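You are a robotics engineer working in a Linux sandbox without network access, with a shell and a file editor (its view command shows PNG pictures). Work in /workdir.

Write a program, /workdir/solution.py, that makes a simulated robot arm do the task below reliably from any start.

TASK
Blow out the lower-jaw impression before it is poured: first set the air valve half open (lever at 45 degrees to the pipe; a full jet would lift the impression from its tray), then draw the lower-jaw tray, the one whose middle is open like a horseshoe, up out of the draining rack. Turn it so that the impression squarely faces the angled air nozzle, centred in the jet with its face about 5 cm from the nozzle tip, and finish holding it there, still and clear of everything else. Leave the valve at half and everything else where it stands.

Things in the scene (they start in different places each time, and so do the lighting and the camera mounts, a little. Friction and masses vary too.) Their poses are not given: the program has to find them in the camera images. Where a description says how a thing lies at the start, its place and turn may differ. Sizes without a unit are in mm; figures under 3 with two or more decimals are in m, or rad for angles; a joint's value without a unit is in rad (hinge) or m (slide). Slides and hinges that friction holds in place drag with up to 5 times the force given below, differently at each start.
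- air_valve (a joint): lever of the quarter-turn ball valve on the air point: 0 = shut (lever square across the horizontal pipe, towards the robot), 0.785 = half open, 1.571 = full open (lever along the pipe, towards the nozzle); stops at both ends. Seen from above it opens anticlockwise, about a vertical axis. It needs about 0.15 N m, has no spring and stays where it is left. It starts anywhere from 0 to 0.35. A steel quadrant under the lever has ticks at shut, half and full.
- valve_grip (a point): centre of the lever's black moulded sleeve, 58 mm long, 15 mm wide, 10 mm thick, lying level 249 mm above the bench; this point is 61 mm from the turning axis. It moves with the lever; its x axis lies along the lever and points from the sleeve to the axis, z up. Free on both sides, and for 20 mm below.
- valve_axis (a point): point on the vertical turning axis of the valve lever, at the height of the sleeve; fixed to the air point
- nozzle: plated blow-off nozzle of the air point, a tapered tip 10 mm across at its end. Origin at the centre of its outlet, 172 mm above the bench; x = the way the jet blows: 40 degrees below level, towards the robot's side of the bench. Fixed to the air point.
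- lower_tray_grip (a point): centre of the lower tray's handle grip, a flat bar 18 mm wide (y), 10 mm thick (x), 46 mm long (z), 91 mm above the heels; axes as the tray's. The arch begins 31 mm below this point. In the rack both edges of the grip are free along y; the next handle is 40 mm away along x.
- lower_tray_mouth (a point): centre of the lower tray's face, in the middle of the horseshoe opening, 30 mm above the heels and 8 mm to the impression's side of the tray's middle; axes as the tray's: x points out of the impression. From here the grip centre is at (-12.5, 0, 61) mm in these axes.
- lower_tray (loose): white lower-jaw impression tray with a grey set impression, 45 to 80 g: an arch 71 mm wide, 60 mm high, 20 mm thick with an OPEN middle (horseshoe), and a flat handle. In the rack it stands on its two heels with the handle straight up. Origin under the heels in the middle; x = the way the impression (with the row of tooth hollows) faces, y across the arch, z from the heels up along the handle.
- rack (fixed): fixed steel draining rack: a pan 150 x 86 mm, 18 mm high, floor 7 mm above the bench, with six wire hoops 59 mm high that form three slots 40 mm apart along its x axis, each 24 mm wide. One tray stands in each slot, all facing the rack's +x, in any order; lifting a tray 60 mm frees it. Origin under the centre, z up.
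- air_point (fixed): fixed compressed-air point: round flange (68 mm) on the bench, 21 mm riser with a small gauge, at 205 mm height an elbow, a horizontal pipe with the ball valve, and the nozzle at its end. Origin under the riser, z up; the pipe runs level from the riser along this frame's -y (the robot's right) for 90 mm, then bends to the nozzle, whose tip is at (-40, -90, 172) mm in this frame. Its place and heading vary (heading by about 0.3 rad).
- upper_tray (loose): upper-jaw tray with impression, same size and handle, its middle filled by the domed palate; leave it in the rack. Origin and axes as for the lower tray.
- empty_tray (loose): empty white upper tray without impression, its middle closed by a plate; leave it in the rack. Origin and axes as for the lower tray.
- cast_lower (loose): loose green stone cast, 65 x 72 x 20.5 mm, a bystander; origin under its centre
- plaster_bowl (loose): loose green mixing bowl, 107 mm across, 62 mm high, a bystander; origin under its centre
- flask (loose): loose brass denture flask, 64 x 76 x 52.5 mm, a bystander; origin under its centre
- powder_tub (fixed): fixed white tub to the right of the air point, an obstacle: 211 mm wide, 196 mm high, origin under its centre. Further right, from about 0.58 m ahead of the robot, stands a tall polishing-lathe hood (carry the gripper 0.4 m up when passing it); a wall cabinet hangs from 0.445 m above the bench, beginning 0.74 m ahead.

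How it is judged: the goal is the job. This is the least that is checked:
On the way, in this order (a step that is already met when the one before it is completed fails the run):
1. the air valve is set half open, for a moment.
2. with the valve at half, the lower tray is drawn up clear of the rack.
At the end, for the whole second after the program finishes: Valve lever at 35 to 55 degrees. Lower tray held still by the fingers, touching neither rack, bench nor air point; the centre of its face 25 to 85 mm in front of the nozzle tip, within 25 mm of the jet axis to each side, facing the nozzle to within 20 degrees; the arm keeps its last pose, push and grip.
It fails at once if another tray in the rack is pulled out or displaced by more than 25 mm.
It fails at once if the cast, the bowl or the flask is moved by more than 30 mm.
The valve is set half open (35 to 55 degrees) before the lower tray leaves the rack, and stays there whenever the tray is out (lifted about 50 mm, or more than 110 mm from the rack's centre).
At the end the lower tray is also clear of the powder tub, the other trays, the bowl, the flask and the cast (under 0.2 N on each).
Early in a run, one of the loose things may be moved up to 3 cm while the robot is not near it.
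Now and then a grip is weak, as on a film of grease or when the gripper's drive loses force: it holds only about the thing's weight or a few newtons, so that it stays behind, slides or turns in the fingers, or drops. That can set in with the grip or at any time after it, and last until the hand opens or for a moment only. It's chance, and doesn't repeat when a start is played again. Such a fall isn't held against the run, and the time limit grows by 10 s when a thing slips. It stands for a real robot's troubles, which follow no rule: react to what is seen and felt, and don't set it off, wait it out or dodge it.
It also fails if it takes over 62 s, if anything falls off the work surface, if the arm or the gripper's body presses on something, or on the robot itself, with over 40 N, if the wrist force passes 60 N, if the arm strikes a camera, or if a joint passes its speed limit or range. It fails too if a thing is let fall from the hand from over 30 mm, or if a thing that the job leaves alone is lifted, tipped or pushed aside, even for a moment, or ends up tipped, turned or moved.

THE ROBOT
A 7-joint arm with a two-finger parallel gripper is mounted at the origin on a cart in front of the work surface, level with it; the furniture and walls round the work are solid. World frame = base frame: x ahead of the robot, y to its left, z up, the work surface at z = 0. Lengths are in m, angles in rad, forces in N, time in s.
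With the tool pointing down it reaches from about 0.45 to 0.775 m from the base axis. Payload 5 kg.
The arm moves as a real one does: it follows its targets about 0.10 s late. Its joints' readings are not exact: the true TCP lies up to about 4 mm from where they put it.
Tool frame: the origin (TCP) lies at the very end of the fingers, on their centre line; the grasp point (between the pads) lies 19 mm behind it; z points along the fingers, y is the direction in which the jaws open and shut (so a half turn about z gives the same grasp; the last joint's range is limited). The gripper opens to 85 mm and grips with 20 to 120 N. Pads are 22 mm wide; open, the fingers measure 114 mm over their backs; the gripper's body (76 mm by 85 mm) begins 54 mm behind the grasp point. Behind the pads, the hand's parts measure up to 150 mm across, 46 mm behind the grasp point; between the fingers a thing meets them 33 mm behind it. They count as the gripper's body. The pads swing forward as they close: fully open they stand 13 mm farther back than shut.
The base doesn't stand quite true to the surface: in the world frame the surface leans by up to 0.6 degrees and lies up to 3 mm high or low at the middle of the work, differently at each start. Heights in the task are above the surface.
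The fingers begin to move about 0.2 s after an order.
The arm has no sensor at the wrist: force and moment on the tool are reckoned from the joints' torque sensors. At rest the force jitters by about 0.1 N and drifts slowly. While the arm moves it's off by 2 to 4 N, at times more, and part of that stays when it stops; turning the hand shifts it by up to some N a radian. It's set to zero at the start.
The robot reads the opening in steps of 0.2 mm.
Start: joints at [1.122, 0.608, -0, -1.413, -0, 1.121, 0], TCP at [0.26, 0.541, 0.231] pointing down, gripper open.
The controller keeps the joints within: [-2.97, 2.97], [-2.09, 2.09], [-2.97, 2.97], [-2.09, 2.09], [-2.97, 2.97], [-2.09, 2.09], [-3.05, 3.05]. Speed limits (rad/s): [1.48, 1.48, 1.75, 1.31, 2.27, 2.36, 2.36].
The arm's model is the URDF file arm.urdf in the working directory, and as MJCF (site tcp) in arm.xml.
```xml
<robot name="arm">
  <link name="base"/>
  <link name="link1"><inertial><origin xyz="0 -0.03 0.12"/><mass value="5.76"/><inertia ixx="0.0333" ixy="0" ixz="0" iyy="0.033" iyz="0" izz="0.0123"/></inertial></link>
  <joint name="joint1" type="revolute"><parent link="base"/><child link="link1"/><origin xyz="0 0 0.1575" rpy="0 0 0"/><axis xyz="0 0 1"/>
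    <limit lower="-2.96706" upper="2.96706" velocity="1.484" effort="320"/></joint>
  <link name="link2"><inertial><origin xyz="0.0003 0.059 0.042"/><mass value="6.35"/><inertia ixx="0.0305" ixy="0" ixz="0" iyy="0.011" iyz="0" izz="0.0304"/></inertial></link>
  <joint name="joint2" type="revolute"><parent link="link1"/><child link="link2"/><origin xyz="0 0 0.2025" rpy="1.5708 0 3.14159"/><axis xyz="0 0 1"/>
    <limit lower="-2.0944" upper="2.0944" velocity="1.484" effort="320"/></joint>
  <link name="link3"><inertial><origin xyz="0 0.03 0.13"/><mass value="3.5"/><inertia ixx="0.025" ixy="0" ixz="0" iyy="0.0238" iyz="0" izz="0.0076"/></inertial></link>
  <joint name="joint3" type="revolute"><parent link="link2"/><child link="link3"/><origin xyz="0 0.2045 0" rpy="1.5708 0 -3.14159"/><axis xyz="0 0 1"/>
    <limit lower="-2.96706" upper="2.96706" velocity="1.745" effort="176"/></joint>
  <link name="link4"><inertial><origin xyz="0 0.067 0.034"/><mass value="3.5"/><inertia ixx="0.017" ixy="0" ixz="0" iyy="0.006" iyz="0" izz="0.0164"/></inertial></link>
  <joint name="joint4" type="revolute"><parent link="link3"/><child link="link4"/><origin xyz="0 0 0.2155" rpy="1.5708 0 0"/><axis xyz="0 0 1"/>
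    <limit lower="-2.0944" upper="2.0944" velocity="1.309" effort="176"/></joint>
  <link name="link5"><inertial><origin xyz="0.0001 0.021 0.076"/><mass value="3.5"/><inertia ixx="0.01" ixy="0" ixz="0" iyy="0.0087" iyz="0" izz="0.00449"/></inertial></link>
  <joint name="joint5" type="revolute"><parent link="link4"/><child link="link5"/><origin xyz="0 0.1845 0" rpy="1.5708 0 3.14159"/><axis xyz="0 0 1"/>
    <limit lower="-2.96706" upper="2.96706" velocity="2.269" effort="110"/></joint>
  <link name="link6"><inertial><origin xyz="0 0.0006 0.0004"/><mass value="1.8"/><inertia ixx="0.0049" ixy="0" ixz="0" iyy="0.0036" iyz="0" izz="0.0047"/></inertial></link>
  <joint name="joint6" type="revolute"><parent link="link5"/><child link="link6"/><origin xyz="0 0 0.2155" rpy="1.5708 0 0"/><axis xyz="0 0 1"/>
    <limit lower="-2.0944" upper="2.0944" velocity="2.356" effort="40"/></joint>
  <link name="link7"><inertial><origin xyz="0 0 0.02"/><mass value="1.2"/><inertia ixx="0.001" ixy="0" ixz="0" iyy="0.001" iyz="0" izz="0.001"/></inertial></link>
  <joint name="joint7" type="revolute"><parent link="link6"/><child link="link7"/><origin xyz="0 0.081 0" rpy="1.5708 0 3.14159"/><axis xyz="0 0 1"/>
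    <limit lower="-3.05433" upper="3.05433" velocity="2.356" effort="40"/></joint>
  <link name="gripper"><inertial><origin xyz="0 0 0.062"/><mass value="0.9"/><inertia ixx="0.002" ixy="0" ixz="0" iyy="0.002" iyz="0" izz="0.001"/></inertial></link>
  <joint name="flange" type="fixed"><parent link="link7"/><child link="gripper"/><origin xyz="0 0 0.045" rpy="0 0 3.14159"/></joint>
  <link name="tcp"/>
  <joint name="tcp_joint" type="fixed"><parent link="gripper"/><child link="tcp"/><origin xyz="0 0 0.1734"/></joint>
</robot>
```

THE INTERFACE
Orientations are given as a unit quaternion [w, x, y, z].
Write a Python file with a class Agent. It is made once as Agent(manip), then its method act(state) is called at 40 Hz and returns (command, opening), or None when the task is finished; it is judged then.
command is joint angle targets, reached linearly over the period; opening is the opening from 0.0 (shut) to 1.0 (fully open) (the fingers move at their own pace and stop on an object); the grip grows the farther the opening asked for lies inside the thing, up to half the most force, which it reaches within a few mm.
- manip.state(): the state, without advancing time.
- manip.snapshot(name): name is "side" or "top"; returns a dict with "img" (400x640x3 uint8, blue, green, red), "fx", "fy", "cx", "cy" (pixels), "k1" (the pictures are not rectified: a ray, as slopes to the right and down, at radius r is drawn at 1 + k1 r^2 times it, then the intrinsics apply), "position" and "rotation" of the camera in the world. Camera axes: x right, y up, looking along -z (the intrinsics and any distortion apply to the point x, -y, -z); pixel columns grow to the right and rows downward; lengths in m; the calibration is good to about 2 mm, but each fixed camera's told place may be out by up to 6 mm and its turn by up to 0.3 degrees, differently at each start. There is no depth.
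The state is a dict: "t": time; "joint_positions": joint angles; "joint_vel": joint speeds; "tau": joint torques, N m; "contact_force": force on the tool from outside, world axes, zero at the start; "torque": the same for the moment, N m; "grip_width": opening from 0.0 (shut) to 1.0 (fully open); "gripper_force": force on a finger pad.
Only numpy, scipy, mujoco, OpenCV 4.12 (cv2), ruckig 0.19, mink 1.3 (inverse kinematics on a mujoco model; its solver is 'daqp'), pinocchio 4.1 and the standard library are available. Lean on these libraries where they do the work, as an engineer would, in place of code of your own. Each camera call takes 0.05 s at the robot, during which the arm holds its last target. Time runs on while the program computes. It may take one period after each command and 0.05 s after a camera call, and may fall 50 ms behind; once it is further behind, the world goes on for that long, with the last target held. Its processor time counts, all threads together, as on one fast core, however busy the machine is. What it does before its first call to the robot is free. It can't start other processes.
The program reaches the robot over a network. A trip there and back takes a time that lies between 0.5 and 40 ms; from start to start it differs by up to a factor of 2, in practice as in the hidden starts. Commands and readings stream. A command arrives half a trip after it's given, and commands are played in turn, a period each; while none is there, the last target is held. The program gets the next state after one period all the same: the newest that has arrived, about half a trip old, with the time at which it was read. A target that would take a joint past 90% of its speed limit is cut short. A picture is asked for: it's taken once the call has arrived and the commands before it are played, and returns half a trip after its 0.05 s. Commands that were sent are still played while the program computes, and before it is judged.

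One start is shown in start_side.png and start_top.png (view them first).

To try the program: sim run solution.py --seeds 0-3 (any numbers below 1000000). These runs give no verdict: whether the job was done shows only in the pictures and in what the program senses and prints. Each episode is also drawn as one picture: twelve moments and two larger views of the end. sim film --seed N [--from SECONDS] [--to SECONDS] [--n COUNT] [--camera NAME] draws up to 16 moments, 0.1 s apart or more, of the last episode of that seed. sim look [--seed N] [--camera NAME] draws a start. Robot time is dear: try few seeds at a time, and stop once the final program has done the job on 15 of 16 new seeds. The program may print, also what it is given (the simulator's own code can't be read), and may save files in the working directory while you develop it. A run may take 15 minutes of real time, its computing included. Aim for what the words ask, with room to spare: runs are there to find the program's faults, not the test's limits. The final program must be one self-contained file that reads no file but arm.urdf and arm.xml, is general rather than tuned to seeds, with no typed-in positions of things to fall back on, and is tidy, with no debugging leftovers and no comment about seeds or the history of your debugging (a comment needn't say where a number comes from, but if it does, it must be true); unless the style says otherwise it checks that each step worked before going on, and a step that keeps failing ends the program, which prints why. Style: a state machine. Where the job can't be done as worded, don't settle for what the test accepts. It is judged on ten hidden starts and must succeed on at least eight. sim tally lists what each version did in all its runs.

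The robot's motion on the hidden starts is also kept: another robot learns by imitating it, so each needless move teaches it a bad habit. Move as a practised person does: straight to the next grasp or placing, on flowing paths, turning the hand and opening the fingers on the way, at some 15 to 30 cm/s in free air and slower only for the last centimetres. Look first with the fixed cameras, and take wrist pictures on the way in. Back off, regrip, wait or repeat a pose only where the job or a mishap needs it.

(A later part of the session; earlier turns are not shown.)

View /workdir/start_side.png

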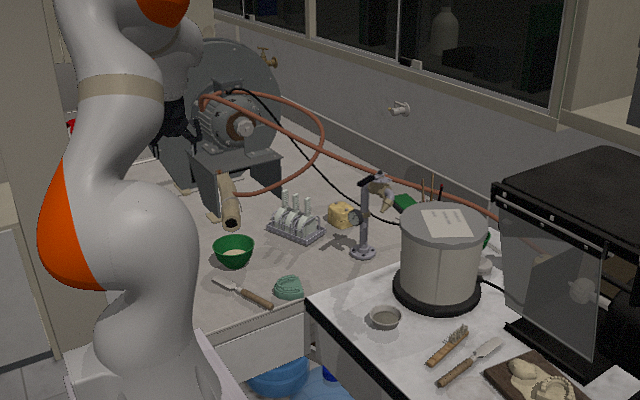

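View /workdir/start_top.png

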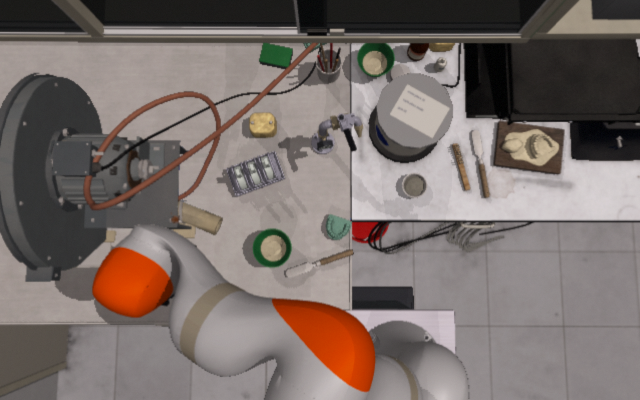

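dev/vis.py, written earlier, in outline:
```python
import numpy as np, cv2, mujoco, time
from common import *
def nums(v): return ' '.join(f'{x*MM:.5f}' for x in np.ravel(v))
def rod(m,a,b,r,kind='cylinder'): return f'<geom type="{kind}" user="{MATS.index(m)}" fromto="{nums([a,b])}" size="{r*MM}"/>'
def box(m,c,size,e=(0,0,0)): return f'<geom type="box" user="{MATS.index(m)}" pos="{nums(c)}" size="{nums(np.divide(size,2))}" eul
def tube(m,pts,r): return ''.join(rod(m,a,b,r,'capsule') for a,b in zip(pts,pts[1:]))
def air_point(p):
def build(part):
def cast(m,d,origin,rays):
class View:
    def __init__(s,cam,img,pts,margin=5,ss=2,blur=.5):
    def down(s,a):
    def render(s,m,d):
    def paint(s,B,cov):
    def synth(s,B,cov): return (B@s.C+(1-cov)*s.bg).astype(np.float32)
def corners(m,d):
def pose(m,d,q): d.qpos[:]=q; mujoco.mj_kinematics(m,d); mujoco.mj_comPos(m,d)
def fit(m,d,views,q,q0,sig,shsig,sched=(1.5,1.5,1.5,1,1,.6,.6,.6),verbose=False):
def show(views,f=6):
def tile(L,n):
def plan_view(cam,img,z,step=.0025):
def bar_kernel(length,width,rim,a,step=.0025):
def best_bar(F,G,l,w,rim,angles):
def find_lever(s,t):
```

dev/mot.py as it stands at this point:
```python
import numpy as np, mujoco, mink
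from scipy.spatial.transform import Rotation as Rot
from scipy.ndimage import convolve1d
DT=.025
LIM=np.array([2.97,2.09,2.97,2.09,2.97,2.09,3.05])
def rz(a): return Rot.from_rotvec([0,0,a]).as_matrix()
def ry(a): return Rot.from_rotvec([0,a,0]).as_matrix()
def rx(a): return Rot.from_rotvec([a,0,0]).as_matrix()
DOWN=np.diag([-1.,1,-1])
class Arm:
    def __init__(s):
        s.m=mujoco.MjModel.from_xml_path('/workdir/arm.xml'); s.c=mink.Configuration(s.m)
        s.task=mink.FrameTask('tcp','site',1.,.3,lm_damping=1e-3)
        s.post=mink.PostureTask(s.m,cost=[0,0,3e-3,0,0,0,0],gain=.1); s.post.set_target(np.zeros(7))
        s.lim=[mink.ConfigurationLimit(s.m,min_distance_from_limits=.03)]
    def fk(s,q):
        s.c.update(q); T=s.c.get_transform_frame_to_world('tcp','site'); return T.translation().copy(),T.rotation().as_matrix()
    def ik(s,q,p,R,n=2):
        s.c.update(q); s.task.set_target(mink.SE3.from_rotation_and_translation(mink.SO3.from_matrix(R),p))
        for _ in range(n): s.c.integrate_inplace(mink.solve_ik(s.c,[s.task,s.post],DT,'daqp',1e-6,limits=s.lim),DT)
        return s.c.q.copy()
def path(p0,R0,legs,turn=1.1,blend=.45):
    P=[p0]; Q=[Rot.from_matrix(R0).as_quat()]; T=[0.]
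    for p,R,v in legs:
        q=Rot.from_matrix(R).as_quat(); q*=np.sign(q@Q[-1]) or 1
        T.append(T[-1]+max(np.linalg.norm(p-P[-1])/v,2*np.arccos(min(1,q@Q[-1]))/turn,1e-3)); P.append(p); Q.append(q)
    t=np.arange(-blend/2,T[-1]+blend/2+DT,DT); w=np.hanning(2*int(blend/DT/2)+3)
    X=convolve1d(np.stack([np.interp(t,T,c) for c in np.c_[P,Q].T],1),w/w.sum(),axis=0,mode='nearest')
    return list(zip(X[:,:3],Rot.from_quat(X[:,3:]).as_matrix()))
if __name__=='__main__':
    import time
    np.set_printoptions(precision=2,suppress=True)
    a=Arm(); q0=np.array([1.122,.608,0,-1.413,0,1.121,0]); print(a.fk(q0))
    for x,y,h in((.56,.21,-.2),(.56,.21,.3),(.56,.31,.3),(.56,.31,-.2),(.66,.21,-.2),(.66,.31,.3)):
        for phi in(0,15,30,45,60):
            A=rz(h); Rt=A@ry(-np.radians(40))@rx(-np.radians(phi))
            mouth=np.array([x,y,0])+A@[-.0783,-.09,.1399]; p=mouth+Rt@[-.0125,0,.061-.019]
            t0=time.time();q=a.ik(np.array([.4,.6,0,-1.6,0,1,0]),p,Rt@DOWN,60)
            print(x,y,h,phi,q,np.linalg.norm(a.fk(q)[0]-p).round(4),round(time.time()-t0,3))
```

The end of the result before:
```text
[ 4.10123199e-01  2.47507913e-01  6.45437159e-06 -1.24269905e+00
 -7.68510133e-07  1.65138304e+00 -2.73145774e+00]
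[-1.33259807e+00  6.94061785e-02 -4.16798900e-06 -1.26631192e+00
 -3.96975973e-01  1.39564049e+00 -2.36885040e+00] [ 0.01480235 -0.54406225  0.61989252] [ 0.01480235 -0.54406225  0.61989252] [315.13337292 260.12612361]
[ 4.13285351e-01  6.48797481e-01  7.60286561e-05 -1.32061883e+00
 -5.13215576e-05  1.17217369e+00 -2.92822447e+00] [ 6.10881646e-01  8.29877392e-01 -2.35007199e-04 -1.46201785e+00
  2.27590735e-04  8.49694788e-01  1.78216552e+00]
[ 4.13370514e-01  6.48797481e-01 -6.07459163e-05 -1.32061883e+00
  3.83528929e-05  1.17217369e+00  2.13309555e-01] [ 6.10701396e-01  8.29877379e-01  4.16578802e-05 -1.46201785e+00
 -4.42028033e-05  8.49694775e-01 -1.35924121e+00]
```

```bash
cd /workdir; sed -i 's/DOWN=np.diag(\[-1.,1,-1\])/DOWN=np.diag([1.,-1,-1])/' dev/mot.py; time sim run dev/closeup.py --seeds 3; ls pics data
```

```text
seed 3: ran (34.93 s)
  peaks (forces smoothed over 0.04 s; joint_speed as a share of its limit): {'wrist_N': 25.85, 'joint_speed': 0.89}
  printed:
    [[ 0.43  0.9  -0.  ]
     [ 0.9  -0.43 -0.  ]
     [-0.   -0.   -1.  ]] [[ 0.97  0.18  0.14]
     [ 0.18 -0.98  0.02]
     [ 0.14  0.   -0.99]]
    [-1.33259802e+00  6.94061785e-02 -4.22053786e-06 -1.26631192e+00
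     -3.96975968e-01  1.39564049e+00  7.72742247e-01] [ 0.01480235 -0.54406225  0.61989252] [ 0.01480235 -0.54406225  0.61989252]
seed 3 drawn, picture: /workdir/pics/film_14_3.png
1 run
data:
close3.pkl
s0.pkl
s1.pkl
s10.pkl
s11.pkl
s12.pkl
s2.pkl
s3.pkl
s4.pkl
s5.pkl
s6.pkl
s7.pkl
s8.pkl
s9.pkl

pics:
film_14_3.png
look_1.png
look_3.png
look_4.png
part_0_2.png

real	2m9.377s
user	0m0.050s
sys	0m0.025s
```

View /workdir/pics/film_14_3.png

```bash
cd /workdir/dev; cat > t3.py <<'E'
from vis import *
from mot import *
np.set_printoptions(precision=2,suppress=True,linewidth=200)
log,pics=pickle.load(open('../data/close3.pkl','rb')); a=Arm()
for k,(tag,st,q,op) in enumerate(log):
    if tag!='show' and k%(3 if tag in('close','grip','turn','open') else 8)==0: print(tag,round(st['t'],2),'F',st['contact_force'],'M',st['torque'],'w %.1f gf %.1f'%(st['grip_width']*85,st['gripper_force']),(a.fk(st['joint_positions'])[0]-a.fk(q)[0])*1e3)
L=[];M=[]
for tag,st,P in pics:
    p,R=a.fk(st['joint_positions'])
    if tag=='show':
        c=Cam(P['side'][0]); im=np.mean([x['img'] for x in P['side']],0); u,v=c.proj(p+R[:,2]*.02).astype(int)
        L.append(np.clip(cv2.resize(im[v-130:v+110,u-80:u+80],None,fx=3,fy=3,interpolation=cv2.INTER_CUBIC)*1.7,0,255).astype(np.uint8))
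    else:
        for n in P:
            if n=='top' and tag not in('present','lift'): continue
            c=Cam(P[n][0]); u,v=c.proj(p).astype(int); M.append(np.clip(cv2.resize(c.img[v-50:v+45,u-45:u+45],None,fx=4.4,fy=4.4,interpolation=cv2.INTER_CUBIC)*1.5,0,255).astype(np.uint8))
cv2.imwrite('/tmp/a.png',tile(L,4)); cv2.imwrite('/tmp/b.png',tile(M,5))
E
python t3.py
```

View /tmp/a.png

View /tmp/b.png

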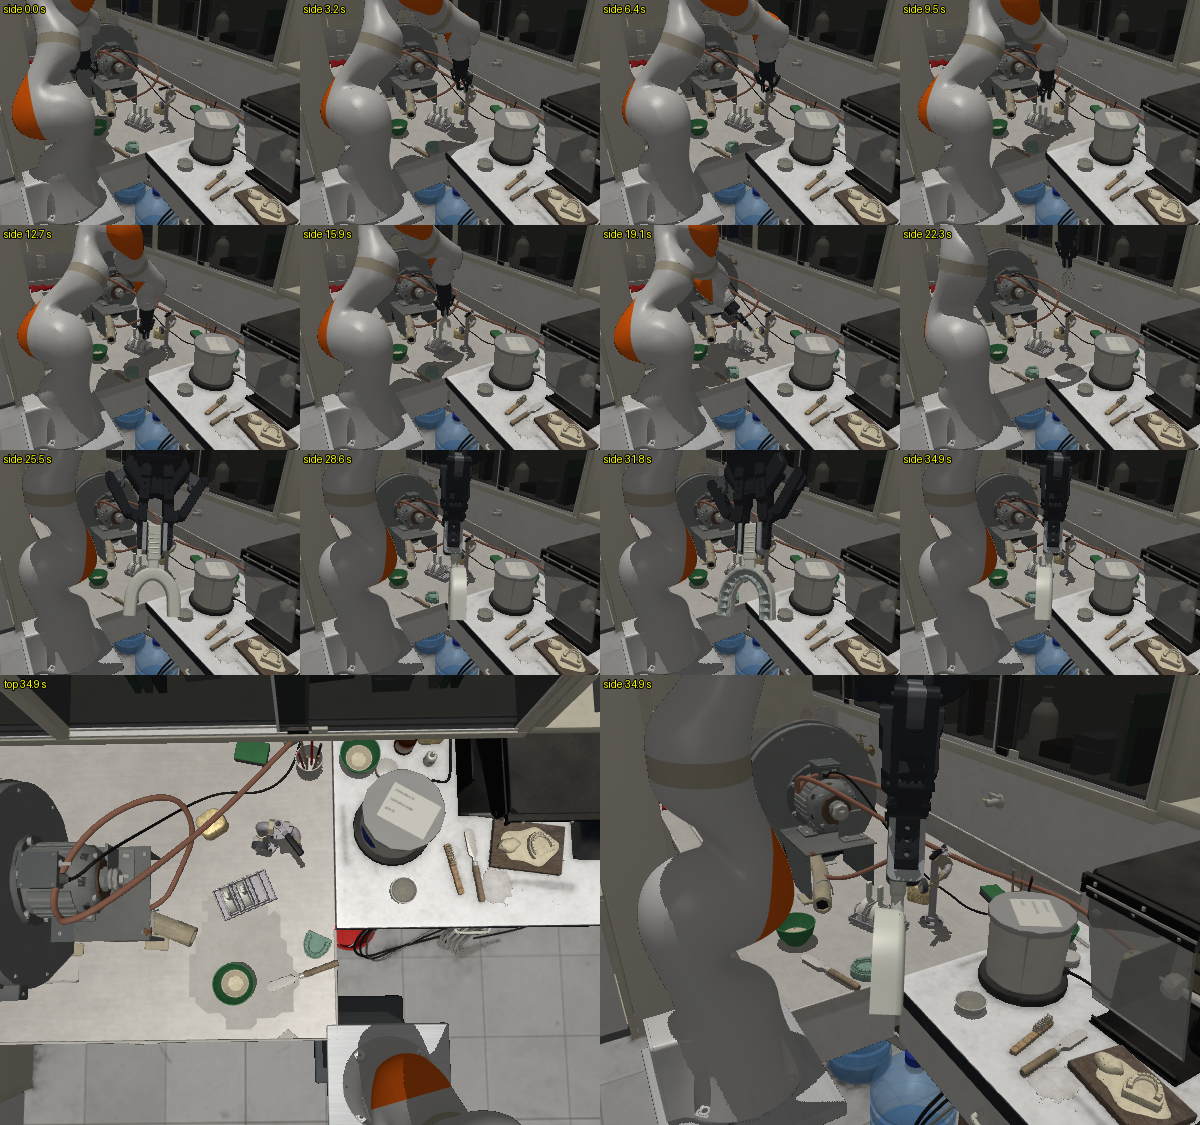

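```text
 0.0 F [0. 0. 0.] M [-0. -0. -0.] w 85.1 gf 0.0 [0. 0. 0.]
to valve 0.19 F [-0.63  0.51  0.13] M [0.03 0.04 0.02] w 85.1 gf 0.0 [-2.75  2.66 -0.59]
to valve 0.39 F [-1.84  1.58 -2.1 ] M [0.03 0.16 0.03] w 62.4 gf 0.0 [-16.52  15.89  -3.54]
to valve 0.59 F [-1.66 -0.28 -2.02] M [-0.09  0.17  0.04] w 46.7 gf 0.0 [-21.18  20.64  -4.52]
to valve 0.79 F [-1.59  0.13 -2.06] M [-0.08  0.2   0.05] w 46.7 gf 0.0 [-21.26  20.78  -4.52]
to valve 0.99 F [-0.02  0.12 -2.11] M [-0.06  0.14  0.01] w 46.7 gf 0.0 [-21.28  20.79  -4.53]
to valve 1.19 F [-2.02 -0.96 -1.54] M [-0.12  0.26  0.  ] w 46.7 gf 0.0 [-21.29  20.8   -4.54]
to valve 1.39 F [ 0.5  -0.02 -0.35] M [-0.04  0.07 -0.01] w 46.7 gf 0.0 [-21.3   20.81  -4.54]
to valve 1.59 F [-1.56 -0.47 -1.22] M [-0.07  0.26  0.  ] w 46.7 gf 0.0 [-21.31  20.82  -4.55]
to valve 1.79 F [-0.33 -1.38 -1.61] M [-0.12  0.22 -0.07] w 46.7 gf 0.0 [-20.93  20.46  -4.24]
to valve 1.99 F [ 1.17 -1.91 -0.71] M [-0.15  0.15 -0.06] w 46.7 gf 0.0 [-10.89  10.74   3.51]
to valve 2.19 F [-0.19 -1.83 -0.51] M [-0.13  0.2  -0.06] w 46.7 gf 0.0 [-0.77  0.7  11.38]
to valve 2.39 F [-0.38 -2.78  0.53] M [-0.2   0.14 -0.14] w 46.7 gf 0.0 [ 0.02  0.02 11.81]
to valve 2.59 F [-0.08 -1.08 -0.72] M [-0.1   0.15 -0.06] w 46.7 gf 0.0 [-0.03 -0.01  6.19]
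to valve 2.79 F [ 0.08 -2.46 -0.49] M [-0.17  0.15 -0.12] w 46.7 gf 0.0 [-0.05 -0.04  0.42]
to valve 2.99 F [ 0.25 -2.56  0.19] M [-0.18  0.14 -0.13] w 46.7 gf 0.0 [-0.    0.    0.01]
close 3.3 F [ 0.26 -2.63  0.1 ] M [-0.18  0.13 -0.13] w 46.7 gf 0.0 [ 0. -0.  0.]
close 3.38 F [ 0.28 -2.66  0.16] M [-0.17  0.14 -0.13] w 46.7 gf 0.0 [0.   0.   0.01]
close 3.45 F [ 0.22 -2.69  0.14] M [-0.19  0.14 -0.13] w 46.7 gf 0.0 [ 0.   -0.01 -0.  ]
close 3.52 F [ 0.28 -2.71 -0.01] M [-0.18  0.13 -0.13] w 40.8 gf 0.0 [-0.  0.  0.]
close 3.6 F [ 0.18 -2.61  0.02] M [-0.18  0.13 -0.13] w 29.8 gf 0.0 [-0.  0.  0.]
close 3.67 F [-4.68  2.02  2.47] M [0.86 1.02 0.1 ] w 18.6 gf 2.9 [-0.02  0.04  0.  ]
close 3.75 F [-4.83 -0.08  4.62] M [0.37 0.99 0.41] w 14.5 gf 25.8 [-0.21  0.31  0.1 ]
close 3.83 F [-4.65 -0.21  4.29] M [0.38 0.96 0.41] w 14.5 gf 25.9 [-0.22  0.31  0.11]
close 3.9 F [-4.63 -0.16  4.35] M [0.38 0.96 0.4 ] w 14.5 gf 25.9 [-0.22  0.31  0.1 ]
close 3.98 F [-4.66 -0.18  4.34] M [0.39 0.97 0.41] w 14.5 gf 25.9 [-0.22  0.31  0.11]
close 4.05 F [-4.69 -0.15  4.33] M [0.38 0.96 0.4 ] w 14.5 gf 25.9 [-0.21  0.31  0.11]
close 4.12 F [-4.71 -0.16  4.38] M [0.38 0.97 0.42] w 14.5 gf 25.9 [-0.22  0.31  0.11]
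close 4.2 F [-4.63 -0.18  4.39] M [0.39 0.98 0.41] w 14.5 gf 25.9 [-0.22  0.3   0.1 ]
close 4.28 F [-4.59 -0.16  4.35] M [0.39 0.96 0.41] w 14.5 gf 25.9 [-0.22  0.31  0.11]
close 4.35 F [-4.77 -0.12  4.31] M [0.38 0.96 0.4 ] w 14.5 gf 25.9 [-0.22  0.3   0.11]
turn 4.58 F [-4.75 -0.18  4.39] M [0.38 0.96 0.41] w 14.5 gf 25.9 [-0.22  0.32  0.11]
turn 4.66 F [-4.77 -0.05  4.41] M [0.4  0.97 0.41] w 14.5 gf 25.8 [-0.25  0.45  0.11]
turn 4.73 F [-5.15  1.35  4.33] M [0.66 1.03 0.43] w 14.5 gf 25.5 [-0.4   1.12  0.11]
turn 4.81 F [-6.18  6.66  4.28] M [1.53 1.21 0.49] w 14.5 gf 24.1 [-0.79  2.68  0.11]
turn 4.88 F [-6.15  6.37  3.88] M [1.45 1.2  0.45] w 14.5 gf 23.6 [-1.25  4.31  0.12]
turn 4.96 F [-5.98  6.18  2.16] M [1.38 1.21 0.41] w 14.5 gf 23.1 [-1.71  5.55  0.11]
turn 5.03 F [-3.79  5.8   1.72] M [1.28 0.97 0.34] w 14.5 gf 22.7 [-2.09  6.12  0.12]
turn 5.11 F [-2.78  5.6   2.16] M [1.21 0.68 0.31] w 14.5 gf 22.3 [-2.35  6.17  0.13]
turn 5.18 F [-1.35  5.96 -0.37] M [1.16 0.47 0.25] w 14.5 gf 21.9 [-2.56  6.01  0.14]
turn 5.26 F [-0.76  5.43 -0.16] M [1.01 0.25 0.15] w 14.5 gf 21.6 [-2.63  5.59  0.15]
turn 5.33 F [ 1.29  4.7  -0.49] M [ 0.92 -0.13  0.01] w 14.5 gf 21.4 [-2.27  4.68  0.16]
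turn 5.41 F [ 3.28  3.74 -1.05] M [ 0.79 -0.51 -0.14] w 14.5 gf 21.3 [-1.49  3.28  0.18]
turn 5.48 F [ 5.17  4.36 -1.42] M [ 0.85 -0.84 -0.18] w 14.5 gf 21.2 [-0.6   1.89  0.2 ]
turn 5.56 F [ 6.03  5.4  -2.05] M [ 0.9  -0.95 -0.18] w 14.5 gf 21.2 [0.06 0.92 0.21]
turn 5.63 F [ 6.2   5.11 -2.56] M [ 0.85 -0.95 -0.21] w 14.5 gf 21.2 [0.34 0.49 0.21]
turn 5.71 F [ 6.58  5.2  -2.27] M [ 0.81 -1.02 -0.24] w 14.5 gf 21.2 [0.43 0.38 0.21]
turn 5.78 F [ 6.81  5.06 -2.3 ] M [ 0.8  -1.06 -0.26] w 14.5 gf 21.2 [0.45 0.35 0.22]
turn 5.86 F [ 7.03  5.1  -2.41] M [ 0.81 -1.09 -0.27] w 14.5 gf 21.2 [0.47 0.35 0.22]
open 6.09 F [ 7.29  5.04 -2.52] M [ 0.79 -1.16 -0.27] w 14.5 gf 21.2 [0.49 0.34 0.22]
open 6.17 F [ 7.33  5.12 -2.56] M [ 0.78 -1.16 -0.26] w 14.5 gf 21.2 [0.49 0.34 0.23]
open 6.24 F [ 7.3   4.99 -2.47] M [ 0.77 -1.16 -0.26] w 14.5 gf 21.2 [0.49 0.34 0.22]
open 6.32 F [ 1.28  0.73 -1.3 ] M [-0.08  0.11  0.01] w 16.8 gf 0.0 [0.31 0.24 0.16]
open 6.39 F [ 0.57  0.59 -1.35] M [-0.1   0.16  0.01] w 27.6 gf 0.0 [0.01 0.01 0.01]
open 6.47 F [ 0.61  0.64 -1.24] M [-0.09  0.15  0.02] w 38.9 gf 0.0 [-0.  0. -0.]
open 6.54 F [ 0.61  0.64 -1.26] M [-0.08  0.15  0.01] w 46.7 gf 0.0 [0. 0. 0.]
open 6.62 F [ 0.65  0.66 -1.25] M [-0.08  0.14  0.01] w 46.7 gf 0.0 [ 0.   -0.01  0.  ]
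open 6.69 F [ 0.55  0.69 -1.27] M [-0.08  0.14  0.02] w 46.7 gf 0.0 [-0. -0. -0.]
open 6.77 F [ 0.63  0.68 -1.26] M [-0.08  0.14  0.01] w 46.7 gf 0.0 [ 0. -0.  0.]
to tray 7.03 F [ 0.54  0.66 -1.31] M [-0.08  0.15  0.01] w 46.7 gf 0.0 [-0.    0.01 -0.05]
to tray 7.23 F [ 1.35 -0.35 -2.85] M [-0.17  0.15 -0.04] w 46.7 gf 0.0 [-0.06 -0.03 -6.18]
to tray 7.43 F [-0.41 -1.8  -3.92] M [-0.27  0.3  -0.07] w 46.7 gf 0.0 [  0.16  -0.39 -16.01]
to tray 7.63 F [ 0.47 -2.21 -1.52] M [-0.27  0.21 -0.09] w 46.7 gf 0.0 [ 3.58 -5.49 -7.41]
to tray 7.83 F [ 1.75 -2.23 -1.45] M [-0.26  0.06 -0.13] w 46.7 gf 0.0 [ 5.95 -9.33 -0.09]
to tray 8.03 F [ 0.94 -2.42 -0.57] M [-0.25  0.04 -0.11] w 46.7 gf 0.0 [ 6.03 -9.53  0.28]
to tray 8.23 F [ 0.43 -1.8  -1.4 ] M [-0.24  0.05 -0.06] w 46.7 gf 0.0 [ 6.04 -9.54  0.29]
to tray 8.43 F [-0.18 -1.23 -1.15] M [-0.19  0.06 -0.  ] w 46.7 gf 0.0 [ 6.04 -9.55  0.29]
to tray 8.63 F [-0.69 -1.43 -1.27] M [-0.18  0.06  0.02] w 46.7 gf 0.0 [ 5.96 -9.41  0.59]
to tray 8.83 F [-0.56 -0.37  0.49] M [-0.08  0.02  0.02] w 46.7 gf 0.0 [ 3.44 -5.15 10.95]
to tray 9.03 F [-1.59  0.4   0.57] M [0.01 0.09 0.06] w 46.7 gf 0.0 [ 0.42 -0.25 23.03]
to tray 9.23 F [-1.29 -0.28  0.7 ] M [0.01 0.08 0.06] w 46.7 gf 0.0 [ 0.12  0.08 24.06]
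to tray 9.43 F [-2.1   0.58  0.2 ] M [0.05 0.13 0.08] w 46.7 gf 0.0 [ 0.09  0.05 22.04]
to tray 9.63 F [-0.92  0.12 -1.05] M [-0.01  0.04  0.04] w 46.7 gf 0.0 [-0.03 -0.01 12.85]
to tray 9.83 F [-1.52  0.   -0.22] M [0.   0.1  0.06] w 46.7 gf 0.0 [-0.01  0.    9.71]
to tray 10.03 F [-1.15  0.71 -0.33] M [0.03 0.07 0.05] w 46.7 gf 0.0 [0.01 0.01 9.63]
to tray 10.23 F [-1.56 -1.41 -0.68] M [-0.1   0.09  0.07] w 46.7 gf 0.0 [-0.01 -0.01  6.97]
to tray 10.43 F [-2.62  0.23 -1.28] M [-0.02  0.15  0.1 ] w 46.7 gf 0.0 [-0.07 -0.04  1.02]
to tray 10.63 F [-2.58  0.26 -0.28] M [0.01 0.17 0.1 ] w 46.7 gf 0.0 [-0.01 -0.01  0.01]
grip 11.0 F [-2.42  0.18 -0.3 ] M [-0.    0.15  0.1 ] w 46.7 gf 0.0 [-0.  0. -0.]
grip 11.07 F [-2.46  0.16 -0.35] M [-0.01  0.16  0.1 ] w 46.7 gf 0.0 [ 0.  0. -0.]
grip 11.15 F [-2.42  0.11 -0.28] M [-0.    0.16  0.11] w 46.7 gf 0.0 [-0.  0.  0.]
grip 11.22 F [-2.48  0.21 -0.42] M [-0.01  0.15  0.1 ] w 40.8 gf 0.0 [ 0.01 -0.01  0.  ]
grip 11.3 F [-2.19  0.03  0.05] M [ 0.07 -0.05  0.09] w 29.8 gf 0.6 [-0.01  0.   -0.  ]
grip 11.38 F [15.01  6.46 17.83] M [ 1.43 -3.59  0.01] w 18.8 gf 9.0 [0.93 0.46 0.44]
grip 11.45 F [12.09  6.18 -0.8 ] M [ 1.66 -3.8   0.01] w 17.1 gf 58.6 [1.73 0.81 0.68]
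grip 11.53 F [12.26  6.07 -0.93] M [ 1.66 -3.86  0.01] w 17.1 gf 58.6 [1.73 0.8  0.66]
grip 11.6 F [12.18  6.02 -0.92] M [ 1.66 -3.85  0.  ] w 17.1 gf 58.6 [1.73 0.8  0.65]
grip 11.68 F [12.15  6.09 -0.9 ] M [ 1.67 -3.85  0.  ] w 17.1 gf 58.6 [1.73 0.8  0.65]
grip 11.75 F [12.15  6.05 -0.95] M [ 1.66 -3.86  0.01] w 17.1 gf 58.6 [1.72 0.8  0.65]
grip 11.82 F [12.2   6.11 -0.93] M [ 1.66 -3.85  0.  ] w 17.1 gf 58.6 [1.73 0.8  0.65]
grip 11.9 F [12.16  6.07 -0.9 ] M [ 1.66 -3.86  0.  ] w 17.1 gf 58.6 [1.73 0.79 0.65]
grip 11.97 F [12.2   6.1  -0.96] M [ 1.67 -3.85 -0.  ] w 17.1 gf 58.6 [1.73 0.8  0.65]
grip 12.05 F [12.19  6.09 -0.97] M [ 1.67 -3.86 -0.  ] w 17.1 gf 58.6 [1.73 0.81 0.66]
grip 12.12 F [12.16  6.12 -0.95] M [ 1.67 -3.86  0.  ] w 17.1 gf 58.6 [1.73 0.8  0.66]
lift 12.36 F [12.32  6.13 -0.9 ] M [ 1.68 -3.86  0.01] w 17.1 gf 58.6 [1.72 0.8  0.64]
lift 12.56 F [11.77  6.46 -7.16] M [ 1.72 -3.86 -0.01] w 17.1 gf 58.8 [ 1.63  0.74 -1.24]
lift 12.76 F [ 14.82   6.55 -18.95] M [ 1.87 -5.01 -0.05] w 17.1 gf 63.2 [ 1.52  0.61 -5.67]
lift 12.96 F [ 17.39   7.31 -17.55] M [ 2.03 -5.57 -0.1 ] w 17.1 gf 67.1 [ 1.91  0.77 -1.05]
lift 13.16 F [19.2   8.2  -8.36] M [ 2.19 -5.94 -0.08] w 17.1 gf 66.9 [2.28 0.95 0.64]
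lift 13.52 F [19.25  8.16 -8.2 ] M [ 2.2  -5.93 -0.08] w 17.1 gf 66.8 [2.28 0.95 0.7 ]
lift 13.72 F [ 19.12   8.19 -10.27] M [ 2.24 -5.99 -0.1 ] w 17.1 gf 66.8 [ 2.23  0.93 -2.73]
lift 13.92 F [ 16.74   7.53 -17.95] M [ 2.13 -5.57 -0.1 ] w 17.1 gf 70.0 [  1.69   0.65 -14.8 ]
lift 14.12 F [-1.61  0.15 -3.9 ] M [-0.14  0.07  0.07] w 17.1 gf 63.3 [  0.01   0.01 -18.03]
lift 14.32 F [-1.63 -0.42 -3.63] M [-0.15  0.07  0.06] w 17.1 gf 63.3 [  0.04   0.03 -18.09]
lift 14.52 F [-2.08  0.51 -3.  ] M [-0.08  0.11  0.08] w 17.1 gf 63.3 [  0.05   0.03 -16.06]
lift 14.72 F [-2.3   0.14 -2.06] M [-0.12  0.12  0.09] w 17.1 gf 63.3 [ 0.12  0.07 -4.66]
lift 14.92 F [-1.56 -0.73 -3.4 ] M [-0.17  0.06  0.07] w 17.1 gf 63.3 [ 0.03  0.02 -0.15]
lift 15.12 F [-1.69 -0.75 -3.61] M [-0.18  0.08  0.07] w 17.1 gf 63.3 [-0.01 -0.01 -0.03]
present 15.47 F [-1.47 -0.66 -3.75] M [-0.18  0.06  0.07] w 17.1 gf 63.3 [ 0.16 -0.12  0.07]
present 15.68 F [ 1.02 -0.19 -1.87] M [-0.09 -0.05 -0.  ] w 17.1 gf 63.4 [ 1.41 -1.06  0.69]
present 15.88 F [-0.53 -0.92 -1.4 ] M [-0.11  0.14  0.03] w 17.1 gf 63.4 [ 2.   -1.56  1.  ]
present 16.07 F [ 0.22 -1.13 -3.27] M [-0.2   0.23 -0.03] w 17.1 gf 63.3 [ 2.01 -1.68  1.03]
present 16.27 F [ 0.81 -1.46 -0.72] M [-0.1   0.29 -0.07] w 17.1 gf 63.3 [ 1.99 -1.81  1.01]
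present 16.48 F [ 0.55 -1.41 -1.25] M [-0.05  0.44 -0.09] w 17.1 gf 63.3 [ 1.88 -1.87  0.97]
present 16.68 F [-0.25 -1.96 -1.49] M [ 0.01  0.59 -0.09] w 17.1 gf 63.3 [ 1.79 -1.86  0.93]
present 16.88 F [ 0.35 -1.76 -0.49] M [ 0.15  0.59 -0.12] w 17.1 gf 63.3 [ 1.68 -1.68  0.83]
present 17.07 F [ 1.22 -2.41 -0.26] M [ 0.25  0.61 -0.16] w 17.1 gf 63.3 [ 1.8  -1.56  0.9 ]
present 17.27 F [ 0.85 -3.31 -1.08] M [ 0.37  0.69 -0.21] w 17.1 gf 63.3 [ 1.92 -1.49  0.98]
present 17.48 F [ 0.65 -2.66 -0.99] M [ 0.52  0.68 -0.16] w 17.1 gf 63.3 [ 1.98 -1.46  1.03]
present 17.68 F [ 0.21 -2.29  0.02] M [ 0.6   0.6  -0.14] w 17.1 gf 63.3 [ 1.28 -0.04  1.51]
present 17.88 F [ 0.02  0.89 -0.18] M [0.74 0.58 0.03] w 17.1 gf 63.3 [-3.08  8.66  4.23]
present 18.07 F [-0.38 -0.83 -0.39] M [ 0.71  0.59 -0.07] w 17.1 gf 63.3 [-4.91 12.26  5.51]
present 18.27 F [-0.19 -1.04  0.28] M [ 0.67  0.55 -0.06] w 17.1 gf 63.3 [-4.96 12.35  5.62]
present 18.48 F [-0.61 -1.11 -1.62] M [ 0.77  0.66 -0.09] w 17.1 gf 63.3 [-4.81 11.97  5.46]
present 18.68 F [-0.92 -0.67 -1.37] M [ 0.73  0.62 -0.06] w 17.1 gf 63.3 [-2.27  5.57  2.59]
present 18.88 F [-0.36 -0.22 -0.51] M [ 0.71  0.58 -0.01] w 17.1 gf 63.3 [-0.14  0.29  0.15]
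present 19.07 F [-0.35 -0.37 -0.49] M [ 0.72  0.58 -0.03] w 17.1 gf 63.3 [-0.01  0.01 -0.02]
present 19.43 F [-0.34 -0.53 -0.36] M [ 0.71  0.57 -0.04] w 17.1 gf 63.3 [ 0.34 -0.29 -0.34]
present 19.63 F [ 1.54 -3.66 -2.47] M [ 0.74  0.62 -0.12] w 17.1 gf 63.3 [ 7.75 -6.85 -7.06]
present 19.83 F [ 1.44 -2.54 -1.42] M [ 0.73  0.59 -0.08] w 17.1 gf 63.3 [ 13.5  -10.92 -14.35]
present 20.03 F [-2.45  0.2  -3.41] M [ 0.85  0.75 -0.14] w 17.1 gf 63.4 [  5.09   2.63 -23.98]
present 20.23 F [-1.69 -1.6  -3.32] M [ 0.7   0.73 -0.17] w 17.1 gf 63.3 [  0.77   9.5  -28.46]
present 20.43 F [ 0.24 -1.7  -2.73] M [ 0.54  0.58 -0.07] w 17.1 gf 63.3 [  0.66   9.51 -28.57]
present 20.63 F [-0.45 -0.95 -3.34] M [ 0.44  0.54 -0.06] w 17.1 gf 63.3 [  0.68   9.43 -28.64]
present 20.83 F [ 0.45 -1.2  -3.16] M [ 0.29  0.38 -0.04] w 17.1 gf 63.3 [  0.71   9.4  -28.68]
present 21.03 F [ 0.55 -2.42 -2.04] M [ 0.04  0.2  -0.11] w 17.1 gf 63.3 [  0.71   9.31 -28.24]
present 21.23 F [ 0.4  -2.81 -0.62] M [-0.11  0.11 -0.08] w 17.1 gf 63.3 [  0.57   5.   -15.22]
```

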